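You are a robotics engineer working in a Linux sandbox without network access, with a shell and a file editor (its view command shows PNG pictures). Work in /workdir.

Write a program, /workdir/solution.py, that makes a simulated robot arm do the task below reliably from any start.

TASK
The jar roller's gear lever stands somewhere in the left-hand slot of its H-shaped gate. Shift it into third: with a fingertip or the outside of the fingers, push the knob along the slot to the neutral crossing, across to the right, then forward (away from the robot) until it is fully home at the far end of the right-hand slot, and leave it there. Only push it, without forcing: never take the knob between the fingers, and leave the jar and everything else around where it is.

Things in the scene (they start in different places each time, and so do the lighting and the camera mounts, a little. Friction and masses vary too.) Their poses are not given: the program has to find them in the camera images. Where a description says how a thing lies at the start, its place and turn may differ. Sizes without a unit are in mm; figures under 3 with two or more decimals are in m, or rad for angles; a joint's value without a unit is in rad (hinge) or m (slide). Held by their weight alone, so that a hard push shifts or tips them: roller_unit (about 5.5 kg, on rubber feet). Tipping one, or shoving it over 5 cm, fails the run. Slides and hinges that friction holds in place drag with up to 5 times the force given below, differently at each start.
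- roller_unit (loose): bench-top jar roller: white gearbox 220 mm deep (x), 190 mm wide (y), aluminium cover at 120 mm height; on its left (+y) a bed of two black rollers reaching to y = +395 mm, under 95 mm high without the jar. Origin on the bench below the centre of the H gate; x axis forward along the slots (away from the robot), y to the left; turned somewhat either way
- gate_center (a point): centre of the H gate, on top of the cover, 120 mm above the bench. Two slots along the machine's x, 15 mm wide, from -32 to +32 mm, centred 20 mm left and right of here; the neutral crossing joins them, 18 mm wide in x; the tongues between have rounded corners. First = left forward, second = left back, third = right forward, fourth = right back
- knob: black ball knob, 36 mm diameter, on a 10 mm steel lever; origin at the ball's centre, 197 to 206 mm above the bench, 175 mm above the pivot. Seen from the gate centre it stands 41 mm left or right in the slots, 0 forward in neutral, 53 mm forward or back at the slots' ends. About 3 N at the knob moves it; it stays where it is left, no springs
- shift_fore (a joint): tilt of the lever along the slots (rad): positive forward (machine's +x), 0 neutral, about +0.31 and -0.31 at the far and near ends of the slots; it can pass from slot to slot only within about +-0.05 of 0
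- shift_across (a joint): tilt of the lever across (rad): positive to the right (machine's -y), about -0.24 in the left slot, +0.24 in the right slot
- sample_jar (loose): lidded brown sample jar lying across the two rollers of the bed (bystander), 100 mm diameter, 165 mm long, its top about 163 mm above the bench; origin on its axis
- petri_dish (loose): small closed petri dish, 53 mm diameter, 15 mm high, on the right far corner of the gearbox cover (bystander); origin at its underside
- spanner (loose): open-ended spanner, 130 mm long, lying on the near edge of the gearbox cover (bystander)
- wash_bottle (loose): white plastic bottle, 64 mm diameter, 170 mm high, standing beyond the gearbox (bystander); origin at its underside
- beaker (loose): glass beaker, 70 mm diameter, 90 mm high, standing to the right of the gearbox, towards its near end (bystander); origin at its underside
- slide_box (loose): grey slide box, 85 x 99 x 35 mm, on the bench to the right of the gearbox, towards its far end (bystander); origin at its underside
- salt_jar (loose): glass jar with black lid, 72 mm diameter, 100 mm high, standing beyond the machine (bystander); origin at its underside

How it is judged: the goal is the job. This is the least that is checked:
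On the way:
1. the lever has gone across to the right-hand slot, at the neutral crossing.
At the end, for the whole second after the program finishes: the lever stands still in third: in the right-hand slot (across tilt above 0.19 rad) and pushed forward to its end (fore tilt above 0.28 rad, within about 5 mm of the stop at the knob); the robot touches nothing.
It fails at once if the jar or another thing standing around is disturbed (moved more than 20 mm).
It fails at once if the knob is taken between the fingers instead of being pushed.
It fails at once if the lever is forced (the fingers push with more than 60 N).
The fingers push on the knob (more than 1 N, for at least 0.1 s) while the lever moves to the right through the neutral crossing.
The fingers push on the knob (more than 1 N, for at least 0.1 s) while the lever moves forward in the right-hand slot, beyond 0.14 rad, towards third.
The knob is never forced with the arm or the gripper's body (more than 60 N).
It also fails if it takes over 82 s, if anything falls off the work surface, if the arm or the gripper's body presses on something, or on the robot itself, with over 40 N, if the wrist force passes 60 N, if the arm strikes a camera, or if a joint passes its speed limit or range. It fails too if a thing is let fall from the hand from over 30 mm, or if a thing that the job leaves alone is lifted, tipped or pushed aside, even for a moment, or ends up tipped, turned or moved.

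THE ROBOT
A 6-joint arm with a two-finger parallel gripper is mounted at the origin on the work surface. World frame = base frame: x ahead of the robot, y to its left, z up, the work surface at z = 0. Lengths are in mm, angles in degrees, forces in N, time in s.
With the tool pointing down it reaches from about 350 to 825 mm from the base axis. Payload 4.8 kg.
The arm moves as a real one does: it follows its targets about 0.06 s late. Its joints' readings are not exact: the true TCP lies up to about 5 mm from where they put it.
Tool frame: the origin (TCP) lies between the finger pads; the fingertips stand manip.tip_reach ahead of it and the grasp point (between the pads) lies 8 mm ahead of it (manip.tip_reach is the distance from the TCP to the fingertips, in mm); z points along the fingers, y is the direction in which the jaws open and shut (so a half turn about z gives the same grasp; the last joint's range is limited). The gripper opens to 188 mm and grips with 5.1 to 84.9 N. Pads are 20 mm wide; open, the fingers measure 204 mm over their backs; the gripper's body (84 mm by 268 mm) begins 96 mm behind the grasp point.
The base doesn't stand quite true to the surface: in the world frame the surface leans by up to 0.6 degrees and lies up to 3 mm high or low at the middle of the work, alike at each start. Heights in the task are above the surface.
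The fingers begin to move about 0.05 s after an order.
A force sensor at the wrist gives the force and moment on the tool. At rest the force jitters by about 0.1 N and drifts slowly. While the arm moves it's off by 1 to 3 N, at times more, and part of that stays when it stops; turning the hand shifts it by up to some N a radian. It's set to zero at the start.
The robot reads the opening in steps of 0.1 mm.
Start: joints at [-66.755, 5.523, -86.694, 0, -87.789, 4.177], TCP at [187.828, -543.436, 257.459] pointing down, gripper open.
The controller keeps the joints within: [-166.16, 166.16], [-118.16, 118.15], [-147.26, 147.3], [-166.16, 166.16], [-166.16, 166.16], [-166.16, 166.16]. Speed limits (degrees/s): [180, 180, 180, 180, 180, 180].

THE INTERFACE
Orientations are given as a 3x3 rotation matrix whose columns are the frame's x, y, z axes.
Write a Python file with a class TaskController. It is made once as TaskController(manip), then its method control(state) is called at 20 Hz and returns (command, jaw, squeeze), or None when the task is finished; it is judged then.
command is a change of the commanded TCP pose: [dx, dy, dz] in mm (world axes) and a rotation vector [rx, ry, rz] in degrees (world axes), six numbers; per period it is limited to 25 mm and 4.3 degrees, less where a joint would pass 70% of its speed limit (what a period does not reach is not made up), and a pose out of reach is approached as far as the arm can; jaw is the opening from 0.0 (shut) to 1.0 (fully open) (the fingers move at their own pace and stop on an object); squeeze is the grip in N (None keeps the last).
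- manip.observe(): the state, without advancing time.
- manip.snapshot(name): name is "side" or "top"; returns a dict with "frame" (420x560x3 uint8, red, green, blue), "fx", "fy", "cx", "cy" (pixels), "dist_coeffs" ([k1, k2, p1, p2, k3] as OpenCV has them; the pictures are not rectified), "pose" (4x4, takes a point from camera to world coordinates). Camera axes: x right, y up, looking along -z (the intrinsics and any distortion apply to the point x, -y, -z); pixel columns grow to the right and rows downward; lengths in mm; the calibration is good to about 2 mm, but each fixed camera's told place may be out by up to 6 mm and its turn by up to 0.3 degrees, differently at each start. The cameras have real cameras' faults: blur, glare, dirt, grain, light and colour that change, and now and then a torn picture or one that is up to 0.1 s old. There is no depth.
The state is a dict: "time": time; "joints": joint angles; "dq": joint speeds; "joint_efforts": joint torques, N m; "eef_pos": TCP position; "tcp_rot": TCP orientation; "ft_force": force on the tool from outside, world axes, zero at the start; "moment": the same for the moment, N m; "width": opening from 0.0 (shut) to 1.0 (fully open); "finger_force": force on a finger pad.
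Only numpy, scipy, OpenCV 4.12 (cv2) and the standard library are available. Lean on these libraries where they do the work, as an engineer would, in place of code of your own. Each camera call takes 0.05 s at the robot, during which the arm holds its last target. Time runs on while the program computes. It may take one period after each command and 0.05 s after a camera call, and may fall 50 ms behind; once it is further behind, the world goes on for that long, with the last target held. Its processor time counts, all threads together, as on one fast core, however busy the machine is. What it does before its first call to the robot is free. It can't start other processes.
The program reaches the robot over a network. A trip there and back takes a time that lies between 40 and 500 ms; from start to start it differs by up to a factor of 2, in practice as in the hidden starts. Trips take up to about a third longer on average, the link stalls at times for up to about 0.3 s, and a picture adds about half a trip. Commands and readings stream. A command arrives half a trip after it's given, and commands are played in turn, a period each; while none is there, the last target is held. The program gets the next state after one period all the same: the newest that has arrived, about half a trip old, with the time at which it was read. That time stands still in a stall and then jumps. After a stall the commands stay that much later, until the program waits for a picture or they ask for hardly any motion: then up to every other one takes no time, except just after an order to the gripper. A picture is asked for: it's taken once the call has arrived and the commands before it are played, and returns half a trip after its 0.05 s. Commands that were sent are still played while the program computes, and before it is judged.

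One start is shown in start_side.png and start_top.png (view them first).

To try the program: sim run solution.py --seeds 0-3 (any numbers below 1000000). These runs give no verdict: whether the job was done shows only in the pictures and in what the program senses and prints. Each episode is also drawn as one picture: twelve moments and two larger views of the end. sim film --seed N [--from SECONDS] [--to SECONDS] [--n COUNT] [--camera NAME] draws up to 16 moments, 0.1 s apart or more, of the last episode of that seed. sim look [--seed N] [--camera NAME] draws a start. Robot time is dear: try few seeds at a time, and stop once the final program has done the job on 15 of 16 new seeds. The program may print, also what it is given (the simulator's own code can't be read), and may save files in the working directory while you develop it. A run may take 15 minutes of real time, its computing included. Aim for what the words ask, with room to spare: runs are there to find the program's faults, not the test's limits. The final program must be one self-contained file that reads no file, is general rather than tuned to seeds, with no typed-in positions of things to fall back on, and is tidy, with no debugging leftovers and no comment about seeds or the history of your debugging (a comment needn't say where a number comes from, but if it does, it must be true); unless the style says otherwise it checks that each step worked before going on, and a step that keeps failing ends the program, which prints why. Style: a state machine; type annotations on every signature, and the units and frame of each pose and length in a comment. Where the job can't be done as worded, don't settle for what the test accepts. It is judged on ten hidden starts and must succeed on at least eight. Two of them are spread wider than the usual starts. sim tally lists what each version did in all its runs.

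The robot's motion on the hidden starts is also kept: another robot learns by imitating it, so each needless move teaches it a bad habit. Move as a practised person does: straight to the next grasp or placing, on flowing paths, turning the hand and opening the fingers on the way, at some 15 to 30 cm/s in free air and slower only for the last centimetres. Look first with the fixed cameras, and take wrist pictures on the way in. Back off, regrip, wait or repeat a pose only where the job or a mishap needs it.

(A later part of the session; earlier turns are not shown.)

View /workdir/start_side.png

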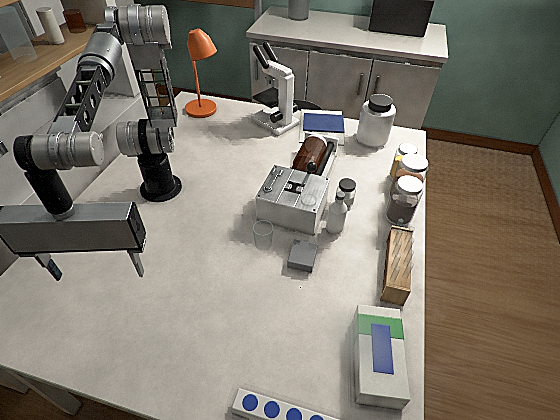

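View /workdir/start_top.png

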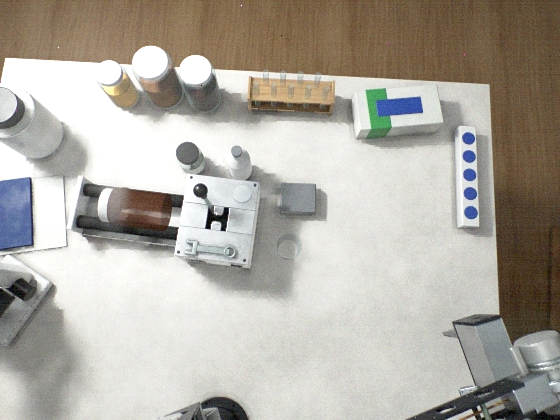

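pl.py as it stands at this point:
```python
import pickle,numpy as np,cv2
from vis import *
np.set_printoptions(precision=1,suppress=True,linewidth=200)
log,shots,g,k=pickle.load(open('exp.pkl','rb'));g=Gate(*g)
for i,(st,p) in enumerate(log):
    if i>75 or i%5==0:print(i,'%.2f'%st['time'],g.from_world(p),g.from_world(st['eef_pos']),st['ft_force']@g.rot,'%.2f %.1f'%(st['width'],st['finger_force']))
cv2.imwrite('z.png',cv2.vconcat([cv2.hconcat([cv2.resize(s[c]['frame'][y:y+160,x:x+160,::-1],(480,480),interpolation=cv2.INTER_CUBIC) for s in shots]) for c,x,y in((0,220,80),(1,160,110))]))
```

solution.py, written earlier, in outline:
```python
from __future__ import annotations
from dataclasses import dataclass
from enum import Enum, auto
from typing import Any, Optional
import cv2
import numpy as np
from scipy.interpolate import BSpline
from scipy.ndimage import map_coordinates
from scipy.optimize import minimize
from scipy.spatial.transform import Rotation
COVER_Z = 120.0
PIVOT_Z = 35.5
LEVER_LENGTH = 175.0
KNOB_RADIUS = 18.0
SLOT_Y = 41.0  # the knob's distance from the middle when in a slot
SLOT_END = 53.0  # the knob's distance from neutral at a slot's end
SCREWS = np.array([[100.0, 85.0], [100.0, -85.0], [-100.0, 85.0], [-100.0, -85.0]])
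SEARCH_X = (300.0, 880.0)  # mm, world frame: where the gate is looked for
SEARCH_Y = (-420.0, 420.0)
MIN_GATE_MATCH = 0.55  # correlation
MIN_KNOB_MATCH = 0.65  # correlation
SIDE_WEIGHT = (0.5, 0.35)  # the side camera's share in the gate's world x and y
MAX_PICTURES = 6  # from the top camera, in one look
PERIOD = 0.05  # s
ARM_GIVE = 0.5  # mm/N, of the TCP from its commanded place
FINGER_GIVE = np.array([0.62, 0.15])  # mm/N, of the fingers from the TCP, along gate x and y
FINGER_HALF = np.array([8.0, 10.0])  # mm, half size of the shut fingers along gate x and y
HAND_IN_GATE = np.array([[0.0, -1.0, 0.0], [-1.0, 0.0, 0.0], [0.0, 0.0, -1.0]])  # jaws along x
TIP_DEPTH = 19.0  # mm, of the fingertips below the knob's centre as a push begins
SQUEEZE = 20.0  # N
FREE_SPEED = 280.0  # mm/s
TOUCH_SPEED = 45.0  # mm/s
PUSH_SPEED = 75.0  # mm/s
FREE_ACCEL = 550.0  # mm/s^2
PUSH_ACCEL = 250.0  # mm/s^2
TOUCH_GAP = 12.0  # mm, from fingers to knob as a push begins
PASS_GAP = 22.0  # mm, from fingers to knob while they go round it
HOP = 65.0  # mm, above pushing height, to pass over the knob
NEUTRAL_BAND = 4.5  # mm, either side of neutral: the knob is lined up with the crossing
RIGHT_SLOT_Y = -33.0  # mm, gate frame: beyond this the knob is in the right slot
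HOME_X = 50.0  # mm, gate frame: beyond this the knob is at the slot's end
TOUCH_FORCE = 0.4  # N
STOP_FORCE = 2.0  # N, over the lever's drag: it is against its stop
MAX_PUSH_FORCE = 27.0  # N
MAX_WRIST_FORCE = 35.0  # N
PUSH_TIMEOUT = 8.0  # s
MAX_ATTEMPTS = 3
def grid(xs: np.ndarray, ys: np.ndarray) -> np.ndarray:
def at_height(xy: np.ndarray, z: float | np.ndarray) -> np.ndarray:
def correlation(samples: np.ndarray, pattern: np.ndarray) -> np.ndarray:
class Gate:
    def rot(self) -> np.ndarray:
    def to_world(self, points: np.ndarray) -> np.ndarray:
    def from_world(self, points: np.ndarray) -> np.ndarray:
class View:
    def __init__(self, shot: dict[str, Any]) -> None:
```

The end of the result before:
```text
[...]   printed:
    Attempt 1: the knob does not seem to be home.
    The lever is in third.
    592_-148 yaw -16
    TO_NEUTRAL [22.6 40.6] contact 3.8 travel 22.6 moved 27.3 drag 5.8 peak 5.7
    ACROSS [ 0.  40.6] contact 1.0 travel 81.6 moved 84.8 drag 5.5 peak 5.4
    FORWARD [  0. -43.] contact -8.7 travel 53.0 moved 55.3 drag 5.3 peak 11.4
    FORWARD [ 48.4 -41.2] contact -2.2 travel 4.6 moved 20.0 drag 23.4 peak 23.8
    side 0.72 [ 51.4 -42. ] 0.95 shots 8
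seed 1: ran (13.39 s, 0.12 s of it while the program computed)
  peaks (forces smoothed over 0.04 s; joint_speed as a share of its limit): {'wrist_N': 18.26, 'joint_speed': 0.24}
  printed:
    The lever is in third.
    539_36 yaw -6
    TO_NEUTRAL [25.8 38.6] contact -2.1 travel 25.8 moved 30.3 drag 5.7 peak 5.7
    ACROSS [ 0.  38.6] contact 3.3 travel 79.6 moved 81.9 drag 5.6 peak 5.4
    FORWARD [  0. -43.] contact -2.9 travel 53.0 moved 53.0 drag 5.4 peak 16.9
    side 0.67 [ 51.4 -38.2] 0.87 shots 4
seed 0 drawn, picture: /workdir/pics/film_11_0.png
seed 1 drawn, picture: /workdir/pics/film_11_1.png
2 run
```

```bash
cd /workdir; cat > pl.py <<'E'
import pickle,sys,numpy as np
from solution import *
np.set_printoptions(precision=1,suppress=True,linewidth=200)
log,shots=pickle.load(open('logs/%s.pkl'%sys.argv[1],'rb'))
a,b=int(sys.argv[2]),int(sys.argv[3])
for i,(st,p,s,g) in enumerate(log):
    g=Gate(*g)
    if i<3 or a<=i<b:print(i,'%.2f'%st['time'],s[:5],g.from_world(p),g.from_world(st['eef_pos']),st['ft_force']@g.rot,'%.1f'%(2*st['finger_force']))
for n,s in shots:
    v=View(s);gg,m=fit_gate(v,g,21);print(n,m,find_knob(v,gg))
E
python3 pl.py 592_-148 60 380 | awk 'NR<205 || NR>260'
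```

```text
0 0.00 LOOK [0. 0. 0.] [ 191.2 -543.5  254.3] [0. 0. 0.] 0.0
1 0.00 REACH [-273.5 -487.9  254.5] [-275.4 -490.8  254.3] [0. 0. 0.] 0.0
2 0.83 REACH [-271.7 -485.1  254.6] [-275.4 -490.8  254.4] [ 0.  -0.1  0.1] 0.0
60 3.73 REACH [ 67.5  40.6 210.5] [ 67.3  41.5 249.7] [2.6 0.3 1.2] 0.0
61 3.78 REACH [ 65.4  40.6 206.8] [ 68.6  41.5 243. ] [ 3.  -0.5  2. ] 0.0
62 3.83 REACH [ 63.1  40.6 204.8] [ 68.4  41.2 236.1] [ 3.3 -0.6  0.8] 0.0
63 3.88 REACH [ 60.6  40.6 204.2] [ 67.1  41.1 225.8] [ 2.7 -0.2 -0.5] 0.0
64 3.92 PUSH [ 58.4  40.6 204.2] [ 66.   41.  218.9] [ 2.2 -0.1 -0.5] 0.0
65 3.98 PUSH [ 56.1  40.6 204.2] [ 63.7  40.6 210.1] [ 2.8 -0.3 -1. ] 0.0
66 4.03 PUSH [ 53.9  40.6 204.2] [ 61.   40.2 205. ] [ 1.9 -0.3 -2. ] 0.0
67 4.08 PUSH [ 51.6  40.6 204.2] [ 59.   39.9 203.6] [ 2.6 -0.4 -1.1] 0.0
68 4.13 PUSH [ 49.4  40.6 204.2] [ 56.6  39.5 204.2] [ 2.6 -1.2 -0.2] 0.0
69 4.18 PUSH [ 47.1  40.6 204.5] [ 54.6  39.2 205.3] [ 2.7 -1.   0.1] 0.0
70 4.23 PUSH [ 44.9  40.6 205. ] [ 52.5  39.1 206.1] [ 2.6 -0.8  0.2] 0.0
71 4.28 PUSH [ 42.6  40.6 205.4] [ 50.2  39.1 206.6] [ 2.5 -0.4 -0.1] 0.0
72 4.33 PUSH [ 40.4  40.6 205.8] [ 48.3  39.2 206.9] [ 2.2 -0.5 -0.2] 0.0
73 4.38 PUSH [ 38.1  40.6 206.1] [ 46.   39.3 207.1] [ 2.1 -0.2 -0.2] 0.0
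74 4.43 PUSH [ 35.2  40.6 205.7] [ 43.7  39.4 207.6] [ 4.1 -0.5 -1.4] 1.8
75 4.48 PUSH [ 31.7  40.6 205.9] [ 42.1  39.4 207.9] [ 6.4 -0.5 -2.7] 3.9
76 4.53 PUSH [ 28.   40.6 206.2] [ 40.3  39.5 208.3] [ 8.3 -0.  -3.6] 5.2
77 4.58 PUSH [ 24.2  40.6 206.7] [ 38.   39.5 208.7] [ 7.9 -0.  -3.4] 5.2
78 4.62 PUSH [ 21.   40.6 207.1] [ 36.2  39.6 209. ] [ 8.6 -0.1 -1.9] 5.6
79 4.67 PUSH [ 18.4  40.6 207.3] [ 33.6  39.7 209.3] [ 9.  -0.  -0.6] 6.0
80 4.72 PUSH [ 16.5  40.6 207.4] [ 30.9  39.8 209.7] [ 8.7  0.2 -0.2] 6.0
81 4.78 PUSH [ 15.5  40.6 207.5] [ 26.6  39.9 210.3] [ 8.3  0.  -0.7] 6.0
82 4.83 GO_RO [ 16.2  40.6 207.5] [ 22.8  40.  210.8] [ 8.   0.2 -1.7] 5.8
83 4.88 GO_RO [ 18.2  40.6 207.5] [ 19.1  40.1 211.1] [ 8.   0.  -1.4] 5.7
84 4.93 GO_RO [ 21.5  40.6 207.5] [ 16.5  40.1 211.3] [ 7.9  0.8 -1.8] 5.6
85 4.97 GO_RO [ 25.8  40.6 207.5] [ 15.   40.1 211.4] [ 7.4  0.1 -2.3] 5.5
86 5.03 GO_RO [ 29.1  40.6 207.5] [ 14.3  40.1 211.4] [ 7.1  0.2 -2.5] 5.3
87 5.08 GO_RO [ 31.1  41.3 207.5] [ 14.2  40.1 211.4] [ 6.9  0.2 -2.5] 5.3
88 5.13 GO_RO [ 32.4  43.8 207.4] [ 15.8  40.2 211.4] [ 5.2 -1.3 -3.4] 3.1
89 5.18 GO_RO [ 33.3  47.8 207.3] [ 17.9  40.3 211.4] [ 2.  -1.3 -0.8] 0.3
90 5.22 GO_RO [ 33.8  53.2 207.1] [ 20.3  40.6 211.6] [ 2.4 -0.9  0.2] 0.0
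91 5.28 GO_RO [ 34.2  60.  206.8] [ 24.5  41.4 211.4] [ 2.6 -0.4 -0.4] 0.0
92 5.33 GO_RO [ 34.2  67.9 206.5] [ 27.3  41.8 211.2] [ 2.8 -0.5 -0.2] 0.0
93 5.38 GO_RO [ 33.3  74.9 206.3] [ 28.6  42.2 211. ] [ 2.3 -0.4  0.1] 0.0
94 5.43 GO_RO [ 31.4  80.4 206.1] [ 30.2  43.2 210.7] [ 2.3 -1.1 -0.3] 0.0
95 5.47 GO_RO [ 28.7  84.5 205.9] [ 31.   45.7 210.5] [ 2.7 -5.1  0.3] 0.0
96 5.53 GO_RO [ 25.2  87.5 205.8] [ 31.3  54.5 210.1] [ 2.7 -2.7  0.7] 0.0
97 5.58 GO_RO [ 20.7  89.5 205.8] [ 31.1  63.4 209.8] [ 3.  -2.4  0.7] 0.0
98 5.62 GO_RO [ 14.9  90.5 205.7] [ 29.9  72.  209.4] [ 1.8 -0.6 -0.6] 0.0
99 5.67 GO_RO [  7.9  90.5 205.7] [ 28.6  80.3 209.7] [2.6 0.6 1.7] 0.0
100 5.72 GO_RO [  1.5  89.6 205.7] [ 25.5  87.8 208.7] [3.  3.9 0.2] 0.0
101 5.78 GO_RO [ -3.4  88.1 205.7] [ 21.5  90.  207.7] [ 3.5 -0.8 -0.4] 0.0
102 5.82 GO_RO [ -6.6  85.9 205.7] [ 17.8  90.8 207.5] [ 3.7 -0.6 -0.1] 0.0
103 5.88 GO_RO [ -8.3  83.3 205.7] [  9.9  91.6 207.6] [ 3.3 -0.5  0.5] 0.0
104 5.92 GO_RO [ -8.8  80.6 205.7] [  4.   91.7 207.9] [2.4 0.2 0.8] 0.0
105 5.98 PUSH [ -8.8  78.4 205.7] [ -3.4  90.5 208.4] [2.2 0.5 0.7] 0.0
106 6.03 PUSH [ -8.8  76.1 205.7] [ -9.5  88.6 208.7] [ 2.3 -0.5  0.5] 0.0
107 6.08 PUSH [ -8.8  73.9 205.7] [-13.3  87.4 208.7] [ 0.7  1.5 -0.2] 0.0
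108 6.12 PUSH [ -8.8  71.6 205.7] [-13.8  85.5 208.8] [1.4 0.5 0.1] 0.0
109 6.17 PUSH [ -8.8  69.4 205.7] [-13.8  82.5 208.8] [ 1.8 -0.8  0.6] 0.0
110 6.22 PUSH [ -8.8  67.1 206.2] [-13.5  79.8 208.7] [ 2.1 -0.7 -0. ] 0.0
111 6.28 PUSH [ -8.8  64.8 206.9] [-13.2  77.1 208.6] [ 2.  -0.4 -0. ] 0.0
112 6.33 PUSH [ -8.8  62.6 207.5] [-12.9  73.9 208.6] [ 2.1 -0.5  0.3] 0.0
113 6.38 PUSH [ -8.8  60.3 208.1] [-12.7  71.2 208.6] [ 2.3 -0.4 -0. ] 0.0
114 6.43 PUSH [ -8.8  58.1 208.7] [-12.6  68.6 208.7] [ 1.9 -0.4 -0.3] 0.0
115 6.47 PUSH [ -8.8  55.2 208.6] [-12.3  67.  209. ] [ 1.1  3.1 -1.3] 4.0
116 6.53 PUSH [ -8.8  51.7 209.2] [-11.4  66.6 209.1] [ 0.9  6.3 -2.2] 5.7
117 6.58 PUSH [ -8.8  48.6 209.9] [-11.6  64.6 209.8] [ 0.7  5.4 -1.7] 5.8
118 6.63 PUSH [ -8.8  45.9 210.5] [-11.8  62.2 210.5] [ 0.8  5.5 -1.2] 5.8
119 6.67 PUSH [ -8.8  43.7 210.9] [-11.6  60.4 211.1] [ 1.   6.3 -0.1] 6.2
120 6.73 PUSH [ -8.8  41.  211.3] [-11.5  57.3 211.8] [0.7 6.9 1.8] 6.8
121 6.78 PUSH [ -8.8  38.3 211.8] [-11.5  54.5 212.6] [0.7 6.2 1.9] 6.8
122 6.83 PUSH [ -8.8  34.9 212.3] [-11.6  51.4 213.4] [1.2 6.2 2.2] 6.7
123 6.88 PUSH [ -8.8  31.2 212.9] [-11.6  48.7 214.1] [0.9 6.1 2.7] 6.7
124 6.92 PUSH [ -8.8  27.4 213.3] [-11.5  46.3 214.6] [0.3 6.8 2.8] 6.7
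125 6.98 PUSH [ -8.8  23.7 213.7] [-11.5  43.3 215.2] [0.7 6.5 2.8] 6.7
126 7.03 PUSH [ -8.8  19.9 213.9] [-11.5  40.9 215.7] [0.8 6.6 2.6] 6.7
127 7.08 PUSH [ -8.8  16.2 214.2] [-11.4  37.6 216.3] [0.6 6.7 2.9] 6.6
128 7.13 PUSH [ -8.8  12.4 214.3] [-11.4  33.2 217. ] [0.2 6.4 3. ] 6.5
129 7.18 PUSH [ -8.8   8.7 214.3] [-11.4  29.5 217.4] [0.1 6.5 3.7] 6.5
130 7.23 PUSH [ -8.8   4.9 214.3] [-11.4  25.7 217.9] [0.4 6.7 3.5] 6.5
131 7.28 PUSH [ -8.8   1.2 214.1] [-11.3  22.5 218.1] [0.5 6.  3.5] 6.4
132 7.33 PUSH [ -8.8  -2.6 213.9] [-11.3  18.7 218.4] [0.8 6.3 4. ] 6.3
133 7.38 PUSH [ -8.8  -6.3 213.6] [-11.3  14.3 218.6] [0.5 6.  4.4] 6.2
134 7.43 PUSH [ -8.8 -10.1 213.2] [-11.3  10.5 218.7] [0.3 6.1 4.5] 6.1
135 7.47 PUSH [ -8.8 -13.6 212.8] [-11.3   7.3 218.7] [0.3 6.  4.6] 6.0
136 7.53 PUSH [ -8.8 -16.4 212.4] [-11.3   3.5 218.6] [0.6 5.9 4.7] 5.9
137 7.58 PUSH [ -8.8 -18.4 212.2] [-11.4  -0.3 218.5] [0.9 5.8 4.5] 5.8
138 7.62 PUSH [ -8.8 -19.7 212.2] [-11.6  -4.1 218.2] [0.7 5.5 4.5] 5.7
139 7.68 GO_RO [ -8.8 -19.  212.2] [-11.8  -8.5 217.8] [0.8 5.  5.2] 5.5
140 7.72 GO_RO [ -8.8 -17.1 212.2] [-11.9 -11.5 217.5] [1.2 4.8 4.8] 5.4
141 7.78 GO_RO [ -8.8 -13.8 212.2] [-12.  -14.7 217.1] [1.8 4.9 4.7] 5.2
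142 7.82 GO_RO [ -8.8  -9.7 212.2] [-12.  -16.1 216.9] [1.7 4.7 4.7] 5.2
143 7.88 GO_RO [ -8.8  -6.7 212.2] [-12.  -17.8 216.7] [1.7 3.4 5.2] 4.8
144 7.93 GO_RO [ -9.6  -4.8 212. ] [-12.  -17.7 216.5] [1.9 4.2 3.9] 3.6
145 7.97 GO_RO [-12.1  -3.5 211.6] [-12.  -17.7 216.3] [2.  2.1 3.7] 3.5
146 8.03 GO_RO [-16.1  -2.6 210.8] [-12.2 -16.6 215.8] [ 2.4 -1.2 -0.3] 0.0
147 8.08 GO_RO [-21.5  -2.1 209.9] [-12.5 -14.4 215.5] [ 2.1 -0.4 -0.3] 0.0
148 8.12 GO_RO [-28.   -2.  208.7] [-12.4 -12.2 215.6] [ 2.2 -0.8  1.2] 0.0
149 8.18 GO_RO [-34.1  -2.5 207.6] [-12.3  -9.4 214.4] [ 2.1 -0.2  0. ] 0.0
150 8.22 GO_RO [-38.8  -4.1 206.8] [-13.2  -7.1 213.1] [4.5 0.1 0.6] 0.0
151 8.28 GO_RO [-42.5  -6.6 206.1] [-18.2  -5.5 212.4] [ 3.3 -0.1  0. ] 0.0
152 8.32 GO_RO [-45.2 -10.  205.6] [-23.9  -4.3 211.6] [ 3.5 -1.1  0.5] 0.0
153 8.38 GO_RO [-47.  -14.6 205.3] [-31.5  -3.3 210.5] [1.8 0.8 0.5] 0.0
154 8.42 GO_RO [-47.9 -20.7 205.1] [-35.6  -3.7 210. ] [2.  0.4 0.1] 0.0
155 8.47 GO_RO [-47.8 -27.8 205.1] [-42.9  -5.  209.2] [ 1.8 -0.7  0.3] 0.0
156 8.53 GO_RO [-47.  -34.1 205.1] [-48.1  -6.7 208.6] [ 1.2  1.5 -0.4] 0.0
157 8.58 GO_RO [-45.5 -38.8 205.1] [-50.  -10.4 208.3] [ 1.8  0.2 -0.3] 0.0
158 8.62 GO_RO [-43.3 -41.9 205.1] [-51.2 -14.4 208.2] [ 1.8  0.3 -0.4] 0.0
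159 8.68 GO_RO [-40.7 -43.5 205.1] [-51.8 -21.9 208.1] [ 1.9  0.  -0.4] 0.0
160 8.73 GO_RO [-38.  -44.  205.1] [-51.4 -29.3 208.1] [ 3.  -0.2  0.3] 0.0
161 8.78 PUSH [-35.8 -44.  205.1] [-51.2 -36.2 208.1] [ 2.9 -0.3 -0.2] 0.0
162 8.83 PUSH [-33.5 -44.  205.1] [-50.2 -42.6 208.2] [ 2.3 -0.7 -0.7] 0.0
163 8.88 PUSH [-31.3 -44.  205.1] [-48.1 -48.2 208.3] [ 0.5 -4.9 -0. ] 0.0
164 8.93 PUSH [-29.  -44.  205.1] [-45.4 -48.3 208.4] [ 1.9 -1.2  0.6] 0.0
165 8.98 PUSH [-26.8 -44.  205.1] [-41.7 -47.2 208.3] [2.2 0.5 0.2] 0.0
166 9.03 PUSH [-24.5 -44.  205.2] [-38.7 -46.6 208.3] [ 2.5 -2.1  0.9] 0.0
167 9.08 PUSH [-22.3 -44.  205.4] [-36.  -46.1 208.3] [ 1.9 -1.5  0.4] 0.0
168 9.13 PUSH [-19.4 -44.  205.7] [-33.8 -45.7 208.3] [ 1.9 -0.7  1.1] 1.4
169 9.18 PUSH [-16.5 -44.  205.7] [-32.7 -45.8 208.4] [-1.4 -0.8  2.7] 3.4
170 9.23 PUSH [-14.2 -44.  205.7] [-30.8 -45.9 208.5] [-4.2 -0.8  4.3] 6.4
171 9.28 PUSH [-12.2 -44.  205.7] [-29.2 -45.9 208.7] [-4.5 -0.8  5.3] 6.7
172 9.33 PUSH [ -9.7 -44.  205.6] [-26.3 -46.  209. ] [-4.3 -0.7  4.6] 6.6
173 9.38 PUSH [ -7.  -44.  205.5] [-23.4 -46.  209.2] [-4.1 -0.8  5.1] 6.6
174 9.43 PUSH [ -4.3 -44.  205.4] [-20.5 -46.1 209.3] [-3.8 -0.5  5.8] 6.5
175 9.45 PUSH [ -2.5 -44.  205.3] [-19.7 -46.1 209.3] [-3.8 -0.6  5.8] 6.4
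176 9.53 PUSH [ -0.  -44.  205.1] [-15.9 -46.1 209.5] [-3.9 -0.9  5.5] 6.3
177 9.58 PUSH [  3.  -44.  204.8] [-13.4 -46.1 209.5] [-3.9 -0.8  6. ] 6.3
178 9.63 PUSH [  6.7 -44.  204.3] [-11.4 -46.1 209.5] [-4.  -0.5  5.8] 6.0
179 9.68 PUSH [ 10.4 -44.  203.8] [ -9.7 -46.1 209.5] [-3.7 -1.1  7. ] 6.2
180 9.73 PUSH [ 14.2 -44.  203.2] [ -7.  -46.1 209.4] [-3.8 -0.7  6. ] 6.0
181 9.78 PUSH [ 17.9 -44.  202.5] [ -5.1 -46.  209.4] [-3.7 -0.8  6.6] 6.0
182 9.83 PUSH [ 21.7 -44.  201.7] [ -1.7 -46.  209.2] [-3.9 -0.9  7. ] 5.9
183 9.88 PUSH [ 25.1 -44.  200.9] [  1.9 -45.9 208.9] [-3.6 -1.3  6.5] 5.8
184 9.93 PUSH [ 27.7 -44.  200.9] [  5.  -45.9 208.4] [-3.3 -0.6  6.1] 5.7
185 9.98 PUSH [ 29.6 -44.  200.9] [  9.4 -45.8 207.6] [-3.7 -0.7  5.6] 5.6
186 10.03 PUSH [ 30.5 -44.  200.9] [ 12.5 -45.8 207. ] [-3.4 -0.3  5.3] 5.5
187 10.08 WITHD [ 29.8 -44.  200.9] [ 16.9 -45.6 206. ] [-2.6 -0.4  6.1] 5.3
188 10.12 WITHD [ 27.8 -44.  200.9] [ 19.9 -45.6 205.2] [-2.5 -0.4  5.3] 5.3
189 10.18 WITHD [ 24.5 -44.  200.9] [ 22.7 -45.4 204.6] [-2.7 -0.4  5.7] 6.5
190 10.23 WITHD [ 19.9 -44.  200.9] [ 23.7 -45.4 204.5] [-7.5 -0.5  7.8] 10.3
191 10.28 WITHD [ 15.2 -44.  200.9] [ 24.1 -45.4 204.4] [-8.1 -0.4  8.6] 11.4
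192 10.32 WITHD [ 11.8 -44.  200.9] [ 24.  -45.4 204.5] [-8.5 -0.6  7. ] 10.5
193 10.38 WITHD [  9.7 -44.  201.6] [ 23.9 -45.5 204.4] [-4.4 -0.3  8.9] 8.5
194 10.43 WITHD [  8.2 -44.  204.1] [ 22.4 -45.5 204.1] [ 0.7 -0.7  3.7] 2.9
195 10.48 WITHD [  6.6 -44.  208. ] [ 19.5 -45.5 203.1] [ 2.8 -0.4 -0.1] 0.0
196 10.53 WITHD [  5.  -44.  213.3] [ 16.3 -45.6 202.6] [ 2.8 -0.5 -0.6] 0.0
197 10.57 WITHD [  3.2 -44.  219.9] [ 13.8 -45.6 202.8] [ 2.7 -0.8 -0. ] 0.0
198 10.62 WITHD [  1.3 -44.  227.7] [  8.7 -45.8 203.6] [ 2.6 -0.7 -0.4] 0.0
199 10.68 WITHD [ -0.3 -44.  234.8] [  6.2 -45.9 205.6] [ 2.9 -0.4 -0.5] 0.0
200 10.72 WITHD [ -1.6 -44.  240.6] [  5.5 -45.9 208.5] [ 2.8 -0.6 -0.5] 0.0
201 10.78 WITHD [ -2.5 -44.  245.1] [  4.3 -45.9 212.7] [ 2.2 -0.9  0.4] 0.0
202 10.83 WITHD [ -3.2 -44.  248.2] [  1.2 -45.8 218.2] [ 2.1 -0.7 -2.1] 0.0
203 10.88 WITHD [ -3.5 -44.  249.8] [ -1.7 -45.8 224.2] [ 2.  -0.7 -1.2] 0.0
204 10.93 WITHD [ -3.7 -44.  250.9] [ -4.4 -46.  232.7] [ 2.4 -1.   0.2] 0.0
205 10.97 CONFI [ -3.7 -44.  250.9] [ -6.5 -46.  240.2] [ 0.5 -0.7  1.5] 0.0
206 11.03 STAND [ -4.5 -44.  250.9] [ -6.9 -46.1 246.7] [ 2.6 -0.8  1. ] 0.0
207 11.35 STAND [ -6.3 -44.  250.9] [ -7.5 -45.1 253.7] [ 2.1 -0.5 -0. ] 0.0
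208 11.41 STAND [ -9.6 -44.  251.1] [ -7.6 -45.  253.6] [ 2.3 -0.6 -0.4] 0.0
209 11.45 STAND [-14.2 -44.  251.7] [ -7.5 -44.9 253.7] [ 2.2 -0.5 -0.1] 0.0
210 11.51 STAND [-19.9 -44.  253.2] [ -7.5 -44.9 253.7] [ 2.4 -0.5 -1.4] 0.0
211 11.56 STAND [-25.  -44.  255.7] [ -7.3 -44.9 255.2] [ 2.3 -0.6  0.1] 0.0
212 11.60 STAND [-28.8 -44.  258.9] [ -6.7 -44.8 256.4] [ 2.3 -0.7  0.8] 0.0
213 11.66 STAND [-31.5 -44.  262.8] [-11.1 -44.7 256.8] [ 2.6 -0.7  0.1] 0.0
214 11.70 STAND [-33.2 -44.  267.7] [-15.3 -44.7 257.1] [ 3.9 -0.9 -0.7] 0.0
215 11.75 STAND [-33.7 -44.  273.6] [-21.8 -44.7 258.5] [ 2.7 -1.  -0.5] 0.0
216 11.80 STAND [-33.9 -44.6 279. ] [-28.5 -44.8 261.2] [ 2.1 -0.5  0.1] 0.0
217 11.85 STAND [-34.3 -46.4 283.4] [-34.1 -44.8 264.5] [ 0.4 -0.9 -0.6] 0.0
218 11.90 STAND [-35.1 -49.3 287.2] [-35.7 -44.7 268.1] [ 2.9 -0.4  1. ] 0.0
219 11.95 STAND [-36.2 -53.4 290.3] [-37.8 -44.7 270.7] [ 2.9 -0.5 -1.4] 0.0
220 12.01 STAND [-37.8 -59.1 292.8] [-39.8 -44.7 275.6] [ 1.5 -0.8 -1.7] 0.0
221 12.04 STAND [-39.7 -66.3 294.6] [-39.4 -44.7 279.3] [ 2.2 -0.7  0. ] 0.0
222 12.10 STAND [-42.  -75.  295.4] [-38.6 -44.9 285.2] [ 2.4 -0.2  0.2] 0.0
223 12.16 STAND [-44.7 -85.  295.5] [-38.  -45.3 289.8] [ 2.3  3.7 -0.1] 0.0
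224 12.20 STAND [-47.7 -96.3 295.5] [-37.7 -49.2 292.6] [5.  0.3 0.6] 0.0
225 12.25 STAND [ -51.1 -108.8  295.5] [-39.6 -56.  295.2] [2.1 1.1 0.4] 0.0
226 12.31 STAND [ -54.7 -122.1  295.5] [-42.1 -65.5 297.5] [ 2.3  0.6 -0.3] 0.0
227 12.35 STAND [ -58.2 -135.3  295.5] [-43.5 -73.7 299.3] [ 2.6  0.8 -0.5] 0.0
228 12.41 STAND [ -61.8 -148.5  295.5] [-45.7 -86.2 301.4] [1.7 0.8 0.8] 0.0
229 12.46 STAND [ -65.4 -161.8  295.5] [-48.7 -98.  301.6] [1.9 0.7 0.7] 0.0
230 12.50 STAND [ -68.9 -175.   295.5] [ -51.6 -108.8  301.6] [ 2.   0.9 -0.2] 0.0
231 12.56 STAND [ -72.5 -188.2  295.5] [ -55.7 -124.4  301.6] [2.1 0.6 0.1] 0.0
232 12.60 STAND [ -76.  -201.5  295.5] [ -58.7 -135.6  301.6] [2.3 0.6 0.5] 0.0
233 12.66 STAND [ -79.6 -214.7  295.5] [ -62.9 -151.2  301.6] [ 2.5 -0.6  0.4] 0.0
234 12.70 STAND [ -83.1 -228.   295.5] [ -65.9 -162.3  301.6] [ 2.3 -1.1  0.1] 0.0
235 12.75 STAND [ -86.7 -241.2  295.5] [ -69.4 -175.6  301.6] [ 1.9 -0.9  0.7] 0.0
236 12.80 STAND [ -90.3 -254.4  295.5] [ -73.4 -188.8  301.6] [ 2.  -0.2  0. ] 0.0
237 12.85 STAND [ -93.8 -267.7  295.5] [ -77.6 -201.9  301.6] [ 1.8 -0.4  0.3] 0.0
238 12.91 STAND [ -97.4 -280.9  295.5] [ -83.  -217.   301.6] [ 2.3 -0.3 -0.1] 0.0
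239 12.95 STAND [-100.9 -294.2  295.5] [ -86.9 -227.7  301.6] [ 2.3 -0.8  0.6] 0.0
240 13.01 STAND [-104.5 -307.4  295.5] [ -91.9 -242.8  301.7] [ 2.7 -1.   0.1] 0.0
241 13.06 STAND [-108.  -320.6  295.5] [ -95.8 -255.8  301.7] [ 2.1 -0.1  0.4] 0.0
242 13.10 STAND [-111.6 -333.7  295.5] [ -98.7 -266.8  301.8] [ 2.3  0.5 -0.3] 0.0
243 13.16 STAND [-114.8 -345.7  295.5] [-102.6 -282.2  301.8] [ 2.7 -0.2  0.5] 0.0
244 13.20 STAND [-117.7 -356.5  295.5] [-105.5 -293.2  301.8] [ 2.1 -0.2  0.5] 0.0
245 13.25 STAND [-120.3 -366.   295.5] [-109.  -306.4  301.8] [2.3 0.  0.1] 0.0
246 13.31 STAND [-122.5 -374.2  295.5] [-113.1 -321.7  301.8] [ 2.6 -0.4 -0.2] 0.0
247 13.36 STAND [-124.3 -381.1  295.5] [-116.5 -334.5  301.8] [ 3.  -0.5 -0.2] 0.0
248 13.40 STAND [-125.9 -387.   295.5] [-119.3 -344.8  301.7] [ 2.7 -0.5 -0.1] 0.0
249 13.46 STAND [-126.7 -390.   295.5] [-123.4 -358.3  301.7] [ 2.2 -0.4  0.8] 0.0
250 13.51 STAND [-127.4 -392.4  295.5] [-126.9 -369.3  301.7] [ 2.1 -0.2 -0.2] 0.0
251 13.55 STAND [-128.  -394.9  295.5] [-129.5 -377.4  301.7] [-0.1 -3.3  0.4] 0.0
252 13.59 STAND [-128.7 -397.4  295.5] [-130.2 -382.5  301.4] [ 2.8 -0.2 -0.3] 0.0
253 13.65 LOOK [-128.7 -397.4  295.5] [-131.3 -389.1  300.7] [ 1.1 -2.1 -0.3] 0.0
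254 13.70 REACH [-127.8 -395.   295.2] [-131.  -392.5  300.1] [ 2.3 -0.8 -0.2] 0.0
255 14.48 REACH [-127.  -392.7  294.9] [-130.8 -396.8  298.6] [ 2.3 -0.3  0.1] 0.0
256 14.53 REACH [-126.1 -390.3  294.6] [-131.  -397.2  298.6] [ 2.2 -0.4  0.3] 0.0
257 14.58 REACH [-124.8 -386.8  294.2] [-131.3 -397.5  298.6] [ 2.3 -0.3 -0.2] 0.0
258 14.62 REACH [-122.8 -381.2  293.5] [-131.4 -397.6  298.6] [ 2.2 -0.7 -0.1] 0.0
259 14.68 REACH [-120.2 -374.1  292.6] [-131.  -397.2  298.6] [ 2.  -0.6  0. ] 0.0
260 14.73 REACH [-117.2 -365.8  291.5] [-130.7 -396.2  298.1] [ 2.4 -1.   0.8] 0.0
317 17.58 PUSH [ 31.5 -41.2 197.5] [ 20.6 -42.1 201. ] [ 1.8 -0.2  0.6] 0.7
318 17.62 PUSH [ 33.1 -41.2 197.5] [ 21.7 -42.1 200.6] [0.1 0.3 1.4] 2.6
319 17.68 PUSH [ 35.3 -41.2 197.5] [ 22.7 -42.1 200.4] [-3.8  0.2  3. ] 5.8
320 17.73 PUSH [ 37.5 -41.2 197.5] [ 23.1 -42.  200.4] [-5.3  0.3  3.5] 7.6
321 17.77 PUSH [ 39.4 -41.2 197.5] [ 23.3 -42.1 200.3] [-6.4  0.2  3.9] 8.5
322 17.83 PUSH [ 41.  -41.2 197.5] [ 23.6 -42.  200.3] [-8.5  0.5  4.5] 10.5
323 17.88 PUSH [ 42.  -41.2 197.5] [ 24.  -42.  200.2] [-11.    0.6   5.5] 13.2
324 17.93 PUSH [ 42.8 -41.2 197.8] [ 24.5 -42.  200.2] [-14.7   0.9   7.7] 17.2
325 17.98 PUSH [ 43.4 -41.2 198.5] [ 25.1 -42.1 200.1] [-19.1   1.1   9.6] 21.6
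326 18.03 PUSH [ 44.  -41.2 198.5] [ 25.6 -42.  200. ] [-22.3   0.9  11.3] 25.3
327 18.08 PUSH [ 44.6 -41.2 198.5] [ 26.2 -42.  200. ] [-24.    1.3  11.9] 26.5
328 18.13 PUSH [ 45.9 -41.2 198.5] [ 28.1 -41.9 200. ] [-19.8   1.   10. ] 22.6
329 18.18 PUSH [ 47.2 -41.2 197.8] [ 29.5 -41.8 200.1] [-18.1   0.7   8. ] 21.1
330 18.22 PUSH [ 48.1 -41.2 197.9] [ 30.  -41.8 200.1] [-19.8   0.6   7.5] 22.3
331 18.27 PUSH [ 49.  -41.2 197.5] [ 30.9 -41.8 200.1] [-18.9   0.8   6.7] 21.4
332 18.32 PUSH [ 49.8 -41.2 197.5] [ 31.5 -41.7 200.1] [-18.7   0.9   7. ] 21.4
333 18.38 PUSH [ 50.5 -41.2 197.5] [ 32.3 -41.7 200.1] [-20.    1.3   8.2] 22.7
334 18.43 PUSH [ 51.4 -41.2 197.5] [ 33.2 -41.7 200.1] [-21.    1.3  10. ] 23.5
335 18.48 PUSH [ 52.5 -41.2 197.5] [ 34.7 -41.6 200. ] [-20.    1.2   9.4] 22.9
336 18.53 PUSH [ 53.7 -41.2 197.5] [ 35.8 -41.6 200. ] [-20.1   1.4  10.6] 23.0
337 18.57 PUSH [ 54.6 -41.2 197.5] [ 36.5 -41.6 200. ] [-20.4   1.5  10.6] 23.2
338 18.63 PUSH [ 55.5 -41.2 197.5] [ 37.3 -41.5 200. ] [-20.7   1.6  10. ] 23.4
339 18.68 PUSH [ 56.2 -41.2 197.5] [ 38.  -41.5 200. ] [-20.7   1.6  10.3] 23.6
340 18.73 PUSH [ 57.  -41.2 197.5] [ 39.  -41.5 200. ] [-21.1   1.7  10.5] 23.8
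341 18.78 WITHD [ 56.1 -41.2 197.5] [ 40.2 -41.5 200. ] [-20.7   1.8  10.6] 23.5
342 18.83 WITHD [ 54.3 -41.2 197.5] [ 41.4 -41.5 200. ] [-20.4   2.   10.2] 23.1
343 18.88 WITHD [ 51.  -41.2 197.5] [ 42.3 -41.4 200. ] [-20.    1.9  10.3] 23.1
344 18.93 WITHD [ 46.3 -41.2 197.5] [ 43.  -41.4 200. ] [-20.2   1.7  10.2] 23.2
345 18.98 WITHD [ 40.3 -41.2 197.5] [ 43.8 -41.4 200. ] [-20.2   1.8  11. ] 23.6
346 19.03 WITHD [ 33.2 -41.2 197.5] [ 44.  -41.4 200.1] [-19.    1.6   9.1] 21.5
347 19.07 WITHD [ 27.  -41.2 197.5] [ 44.  -41.4 200. ] [-17.9   1.8  11.2] 21.7
348 19.13 WITHD [ 22.1 -41.2 197.5] [ 43.2 -41.4 200.1] [-9.3  1.6  8.5] 12.5
349 19.18 WITHD [ 18.5 -41.2 197.5] [ 42.1 -41.5 200.2] [-2.8  1.4  6.4] 5.6
350 19.23 WITHD [ 16.3 -41.2 198. ] [ 40.4 -41.8 200. ] [ 2.2 -0.2  1.7] 0.4
351 19.27 WITHD [ 14.8 -41.2 200.4] [ 37.7 -42.2 199.1] [ 6.3 -0.7 -1.9] 0.0
352 19.33 WITHD [ 13.2 -41.2 204.3] [ 29.5 -42.4 199.3] [ 1.9 -0.8 -0.8] 0.0
353 19.38 WITHD [ 11.5 -41.2 209.5] [ 22.  -42.5 199.6] [ 2.  -0.6 -0.3] 0.0
354 19.43 WITHD [  9.7 -41.2 216.2] [ 17.2 -42.5 199.6] [ 1.5 -0.  -0. ] 0.0
355 19.48 WITHD [  7.8 -41.2 224. ] [ 14.4 -42.7 200. ] [ 1.9 -0.8 -0.8] 0.0
356 19.53 WITHD [  6.2 -41.2 231.1] [ 12.8 -42.7 201.4] [ 1.8 -0.3 -1.1] 0.0
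357 19.57 WITHD [  4.9 -41.2 237. ] [ 12.4 -42.8 203.3] [ 2.7 -0.6 -1.1] 0.0
358 19.62 WITHD [  4.  -41.2 241.6] [ 11.5 -42.8 208.3] [ 2.4  0.1 -0. ] 0.0
359 19.68 WITHD [  3.3 -41.2 244.8] [  9.  -42.9 213.7] [ 2.2  0.  -1.5] 0.0
360 19.73 WITHD [  3.  -41.2 246.4] [  5.1 -43.  220.3] [ 1.7 -0.5 -1.1] 0.0
361 19.77 WITHD [  2.8 -41.2 247.5] [  2.4 -43.1 227.3] [ 2.1 -0.3  0.1] 0.0
362 19.82 CONFI [  2.8 -41.2 247.5] [  0.3 -43.2 234. ] [-0.6 -0.9  1.7] 0.0
363 19.88 FINIS [  2.8 -41.2 247.5] [ -0.2 -43.2 242.2] [ 2.  -1.   0.6] 0.0
top 0.9005808620652507 (array([22.6, 40.6]), 0.9217639276991139)
top 0.9030443013878577 (array([22.6, 40.6]), 0.9223595180170496)
side 0.9440408815371911 (array([ 33. , -44.2]), 0.6391139997310639)
side 0.731495469491835 (array([ 49.8, -44. ]), 0.9470436457697674)
top 0.9083584989340944 (array([ 48.4, -41.6]), 0.9447208908595318)
top 0.9082801228698585 (array([ 48.4, -41.2]), 0.945110215982986)
side 0.7325491203604809 (array([ 49.8, -44. ]), 0.9462977386361147)
side 0.7220840621154181 (array([ 51.4, -42. ]), 0.9465519923533157)
```

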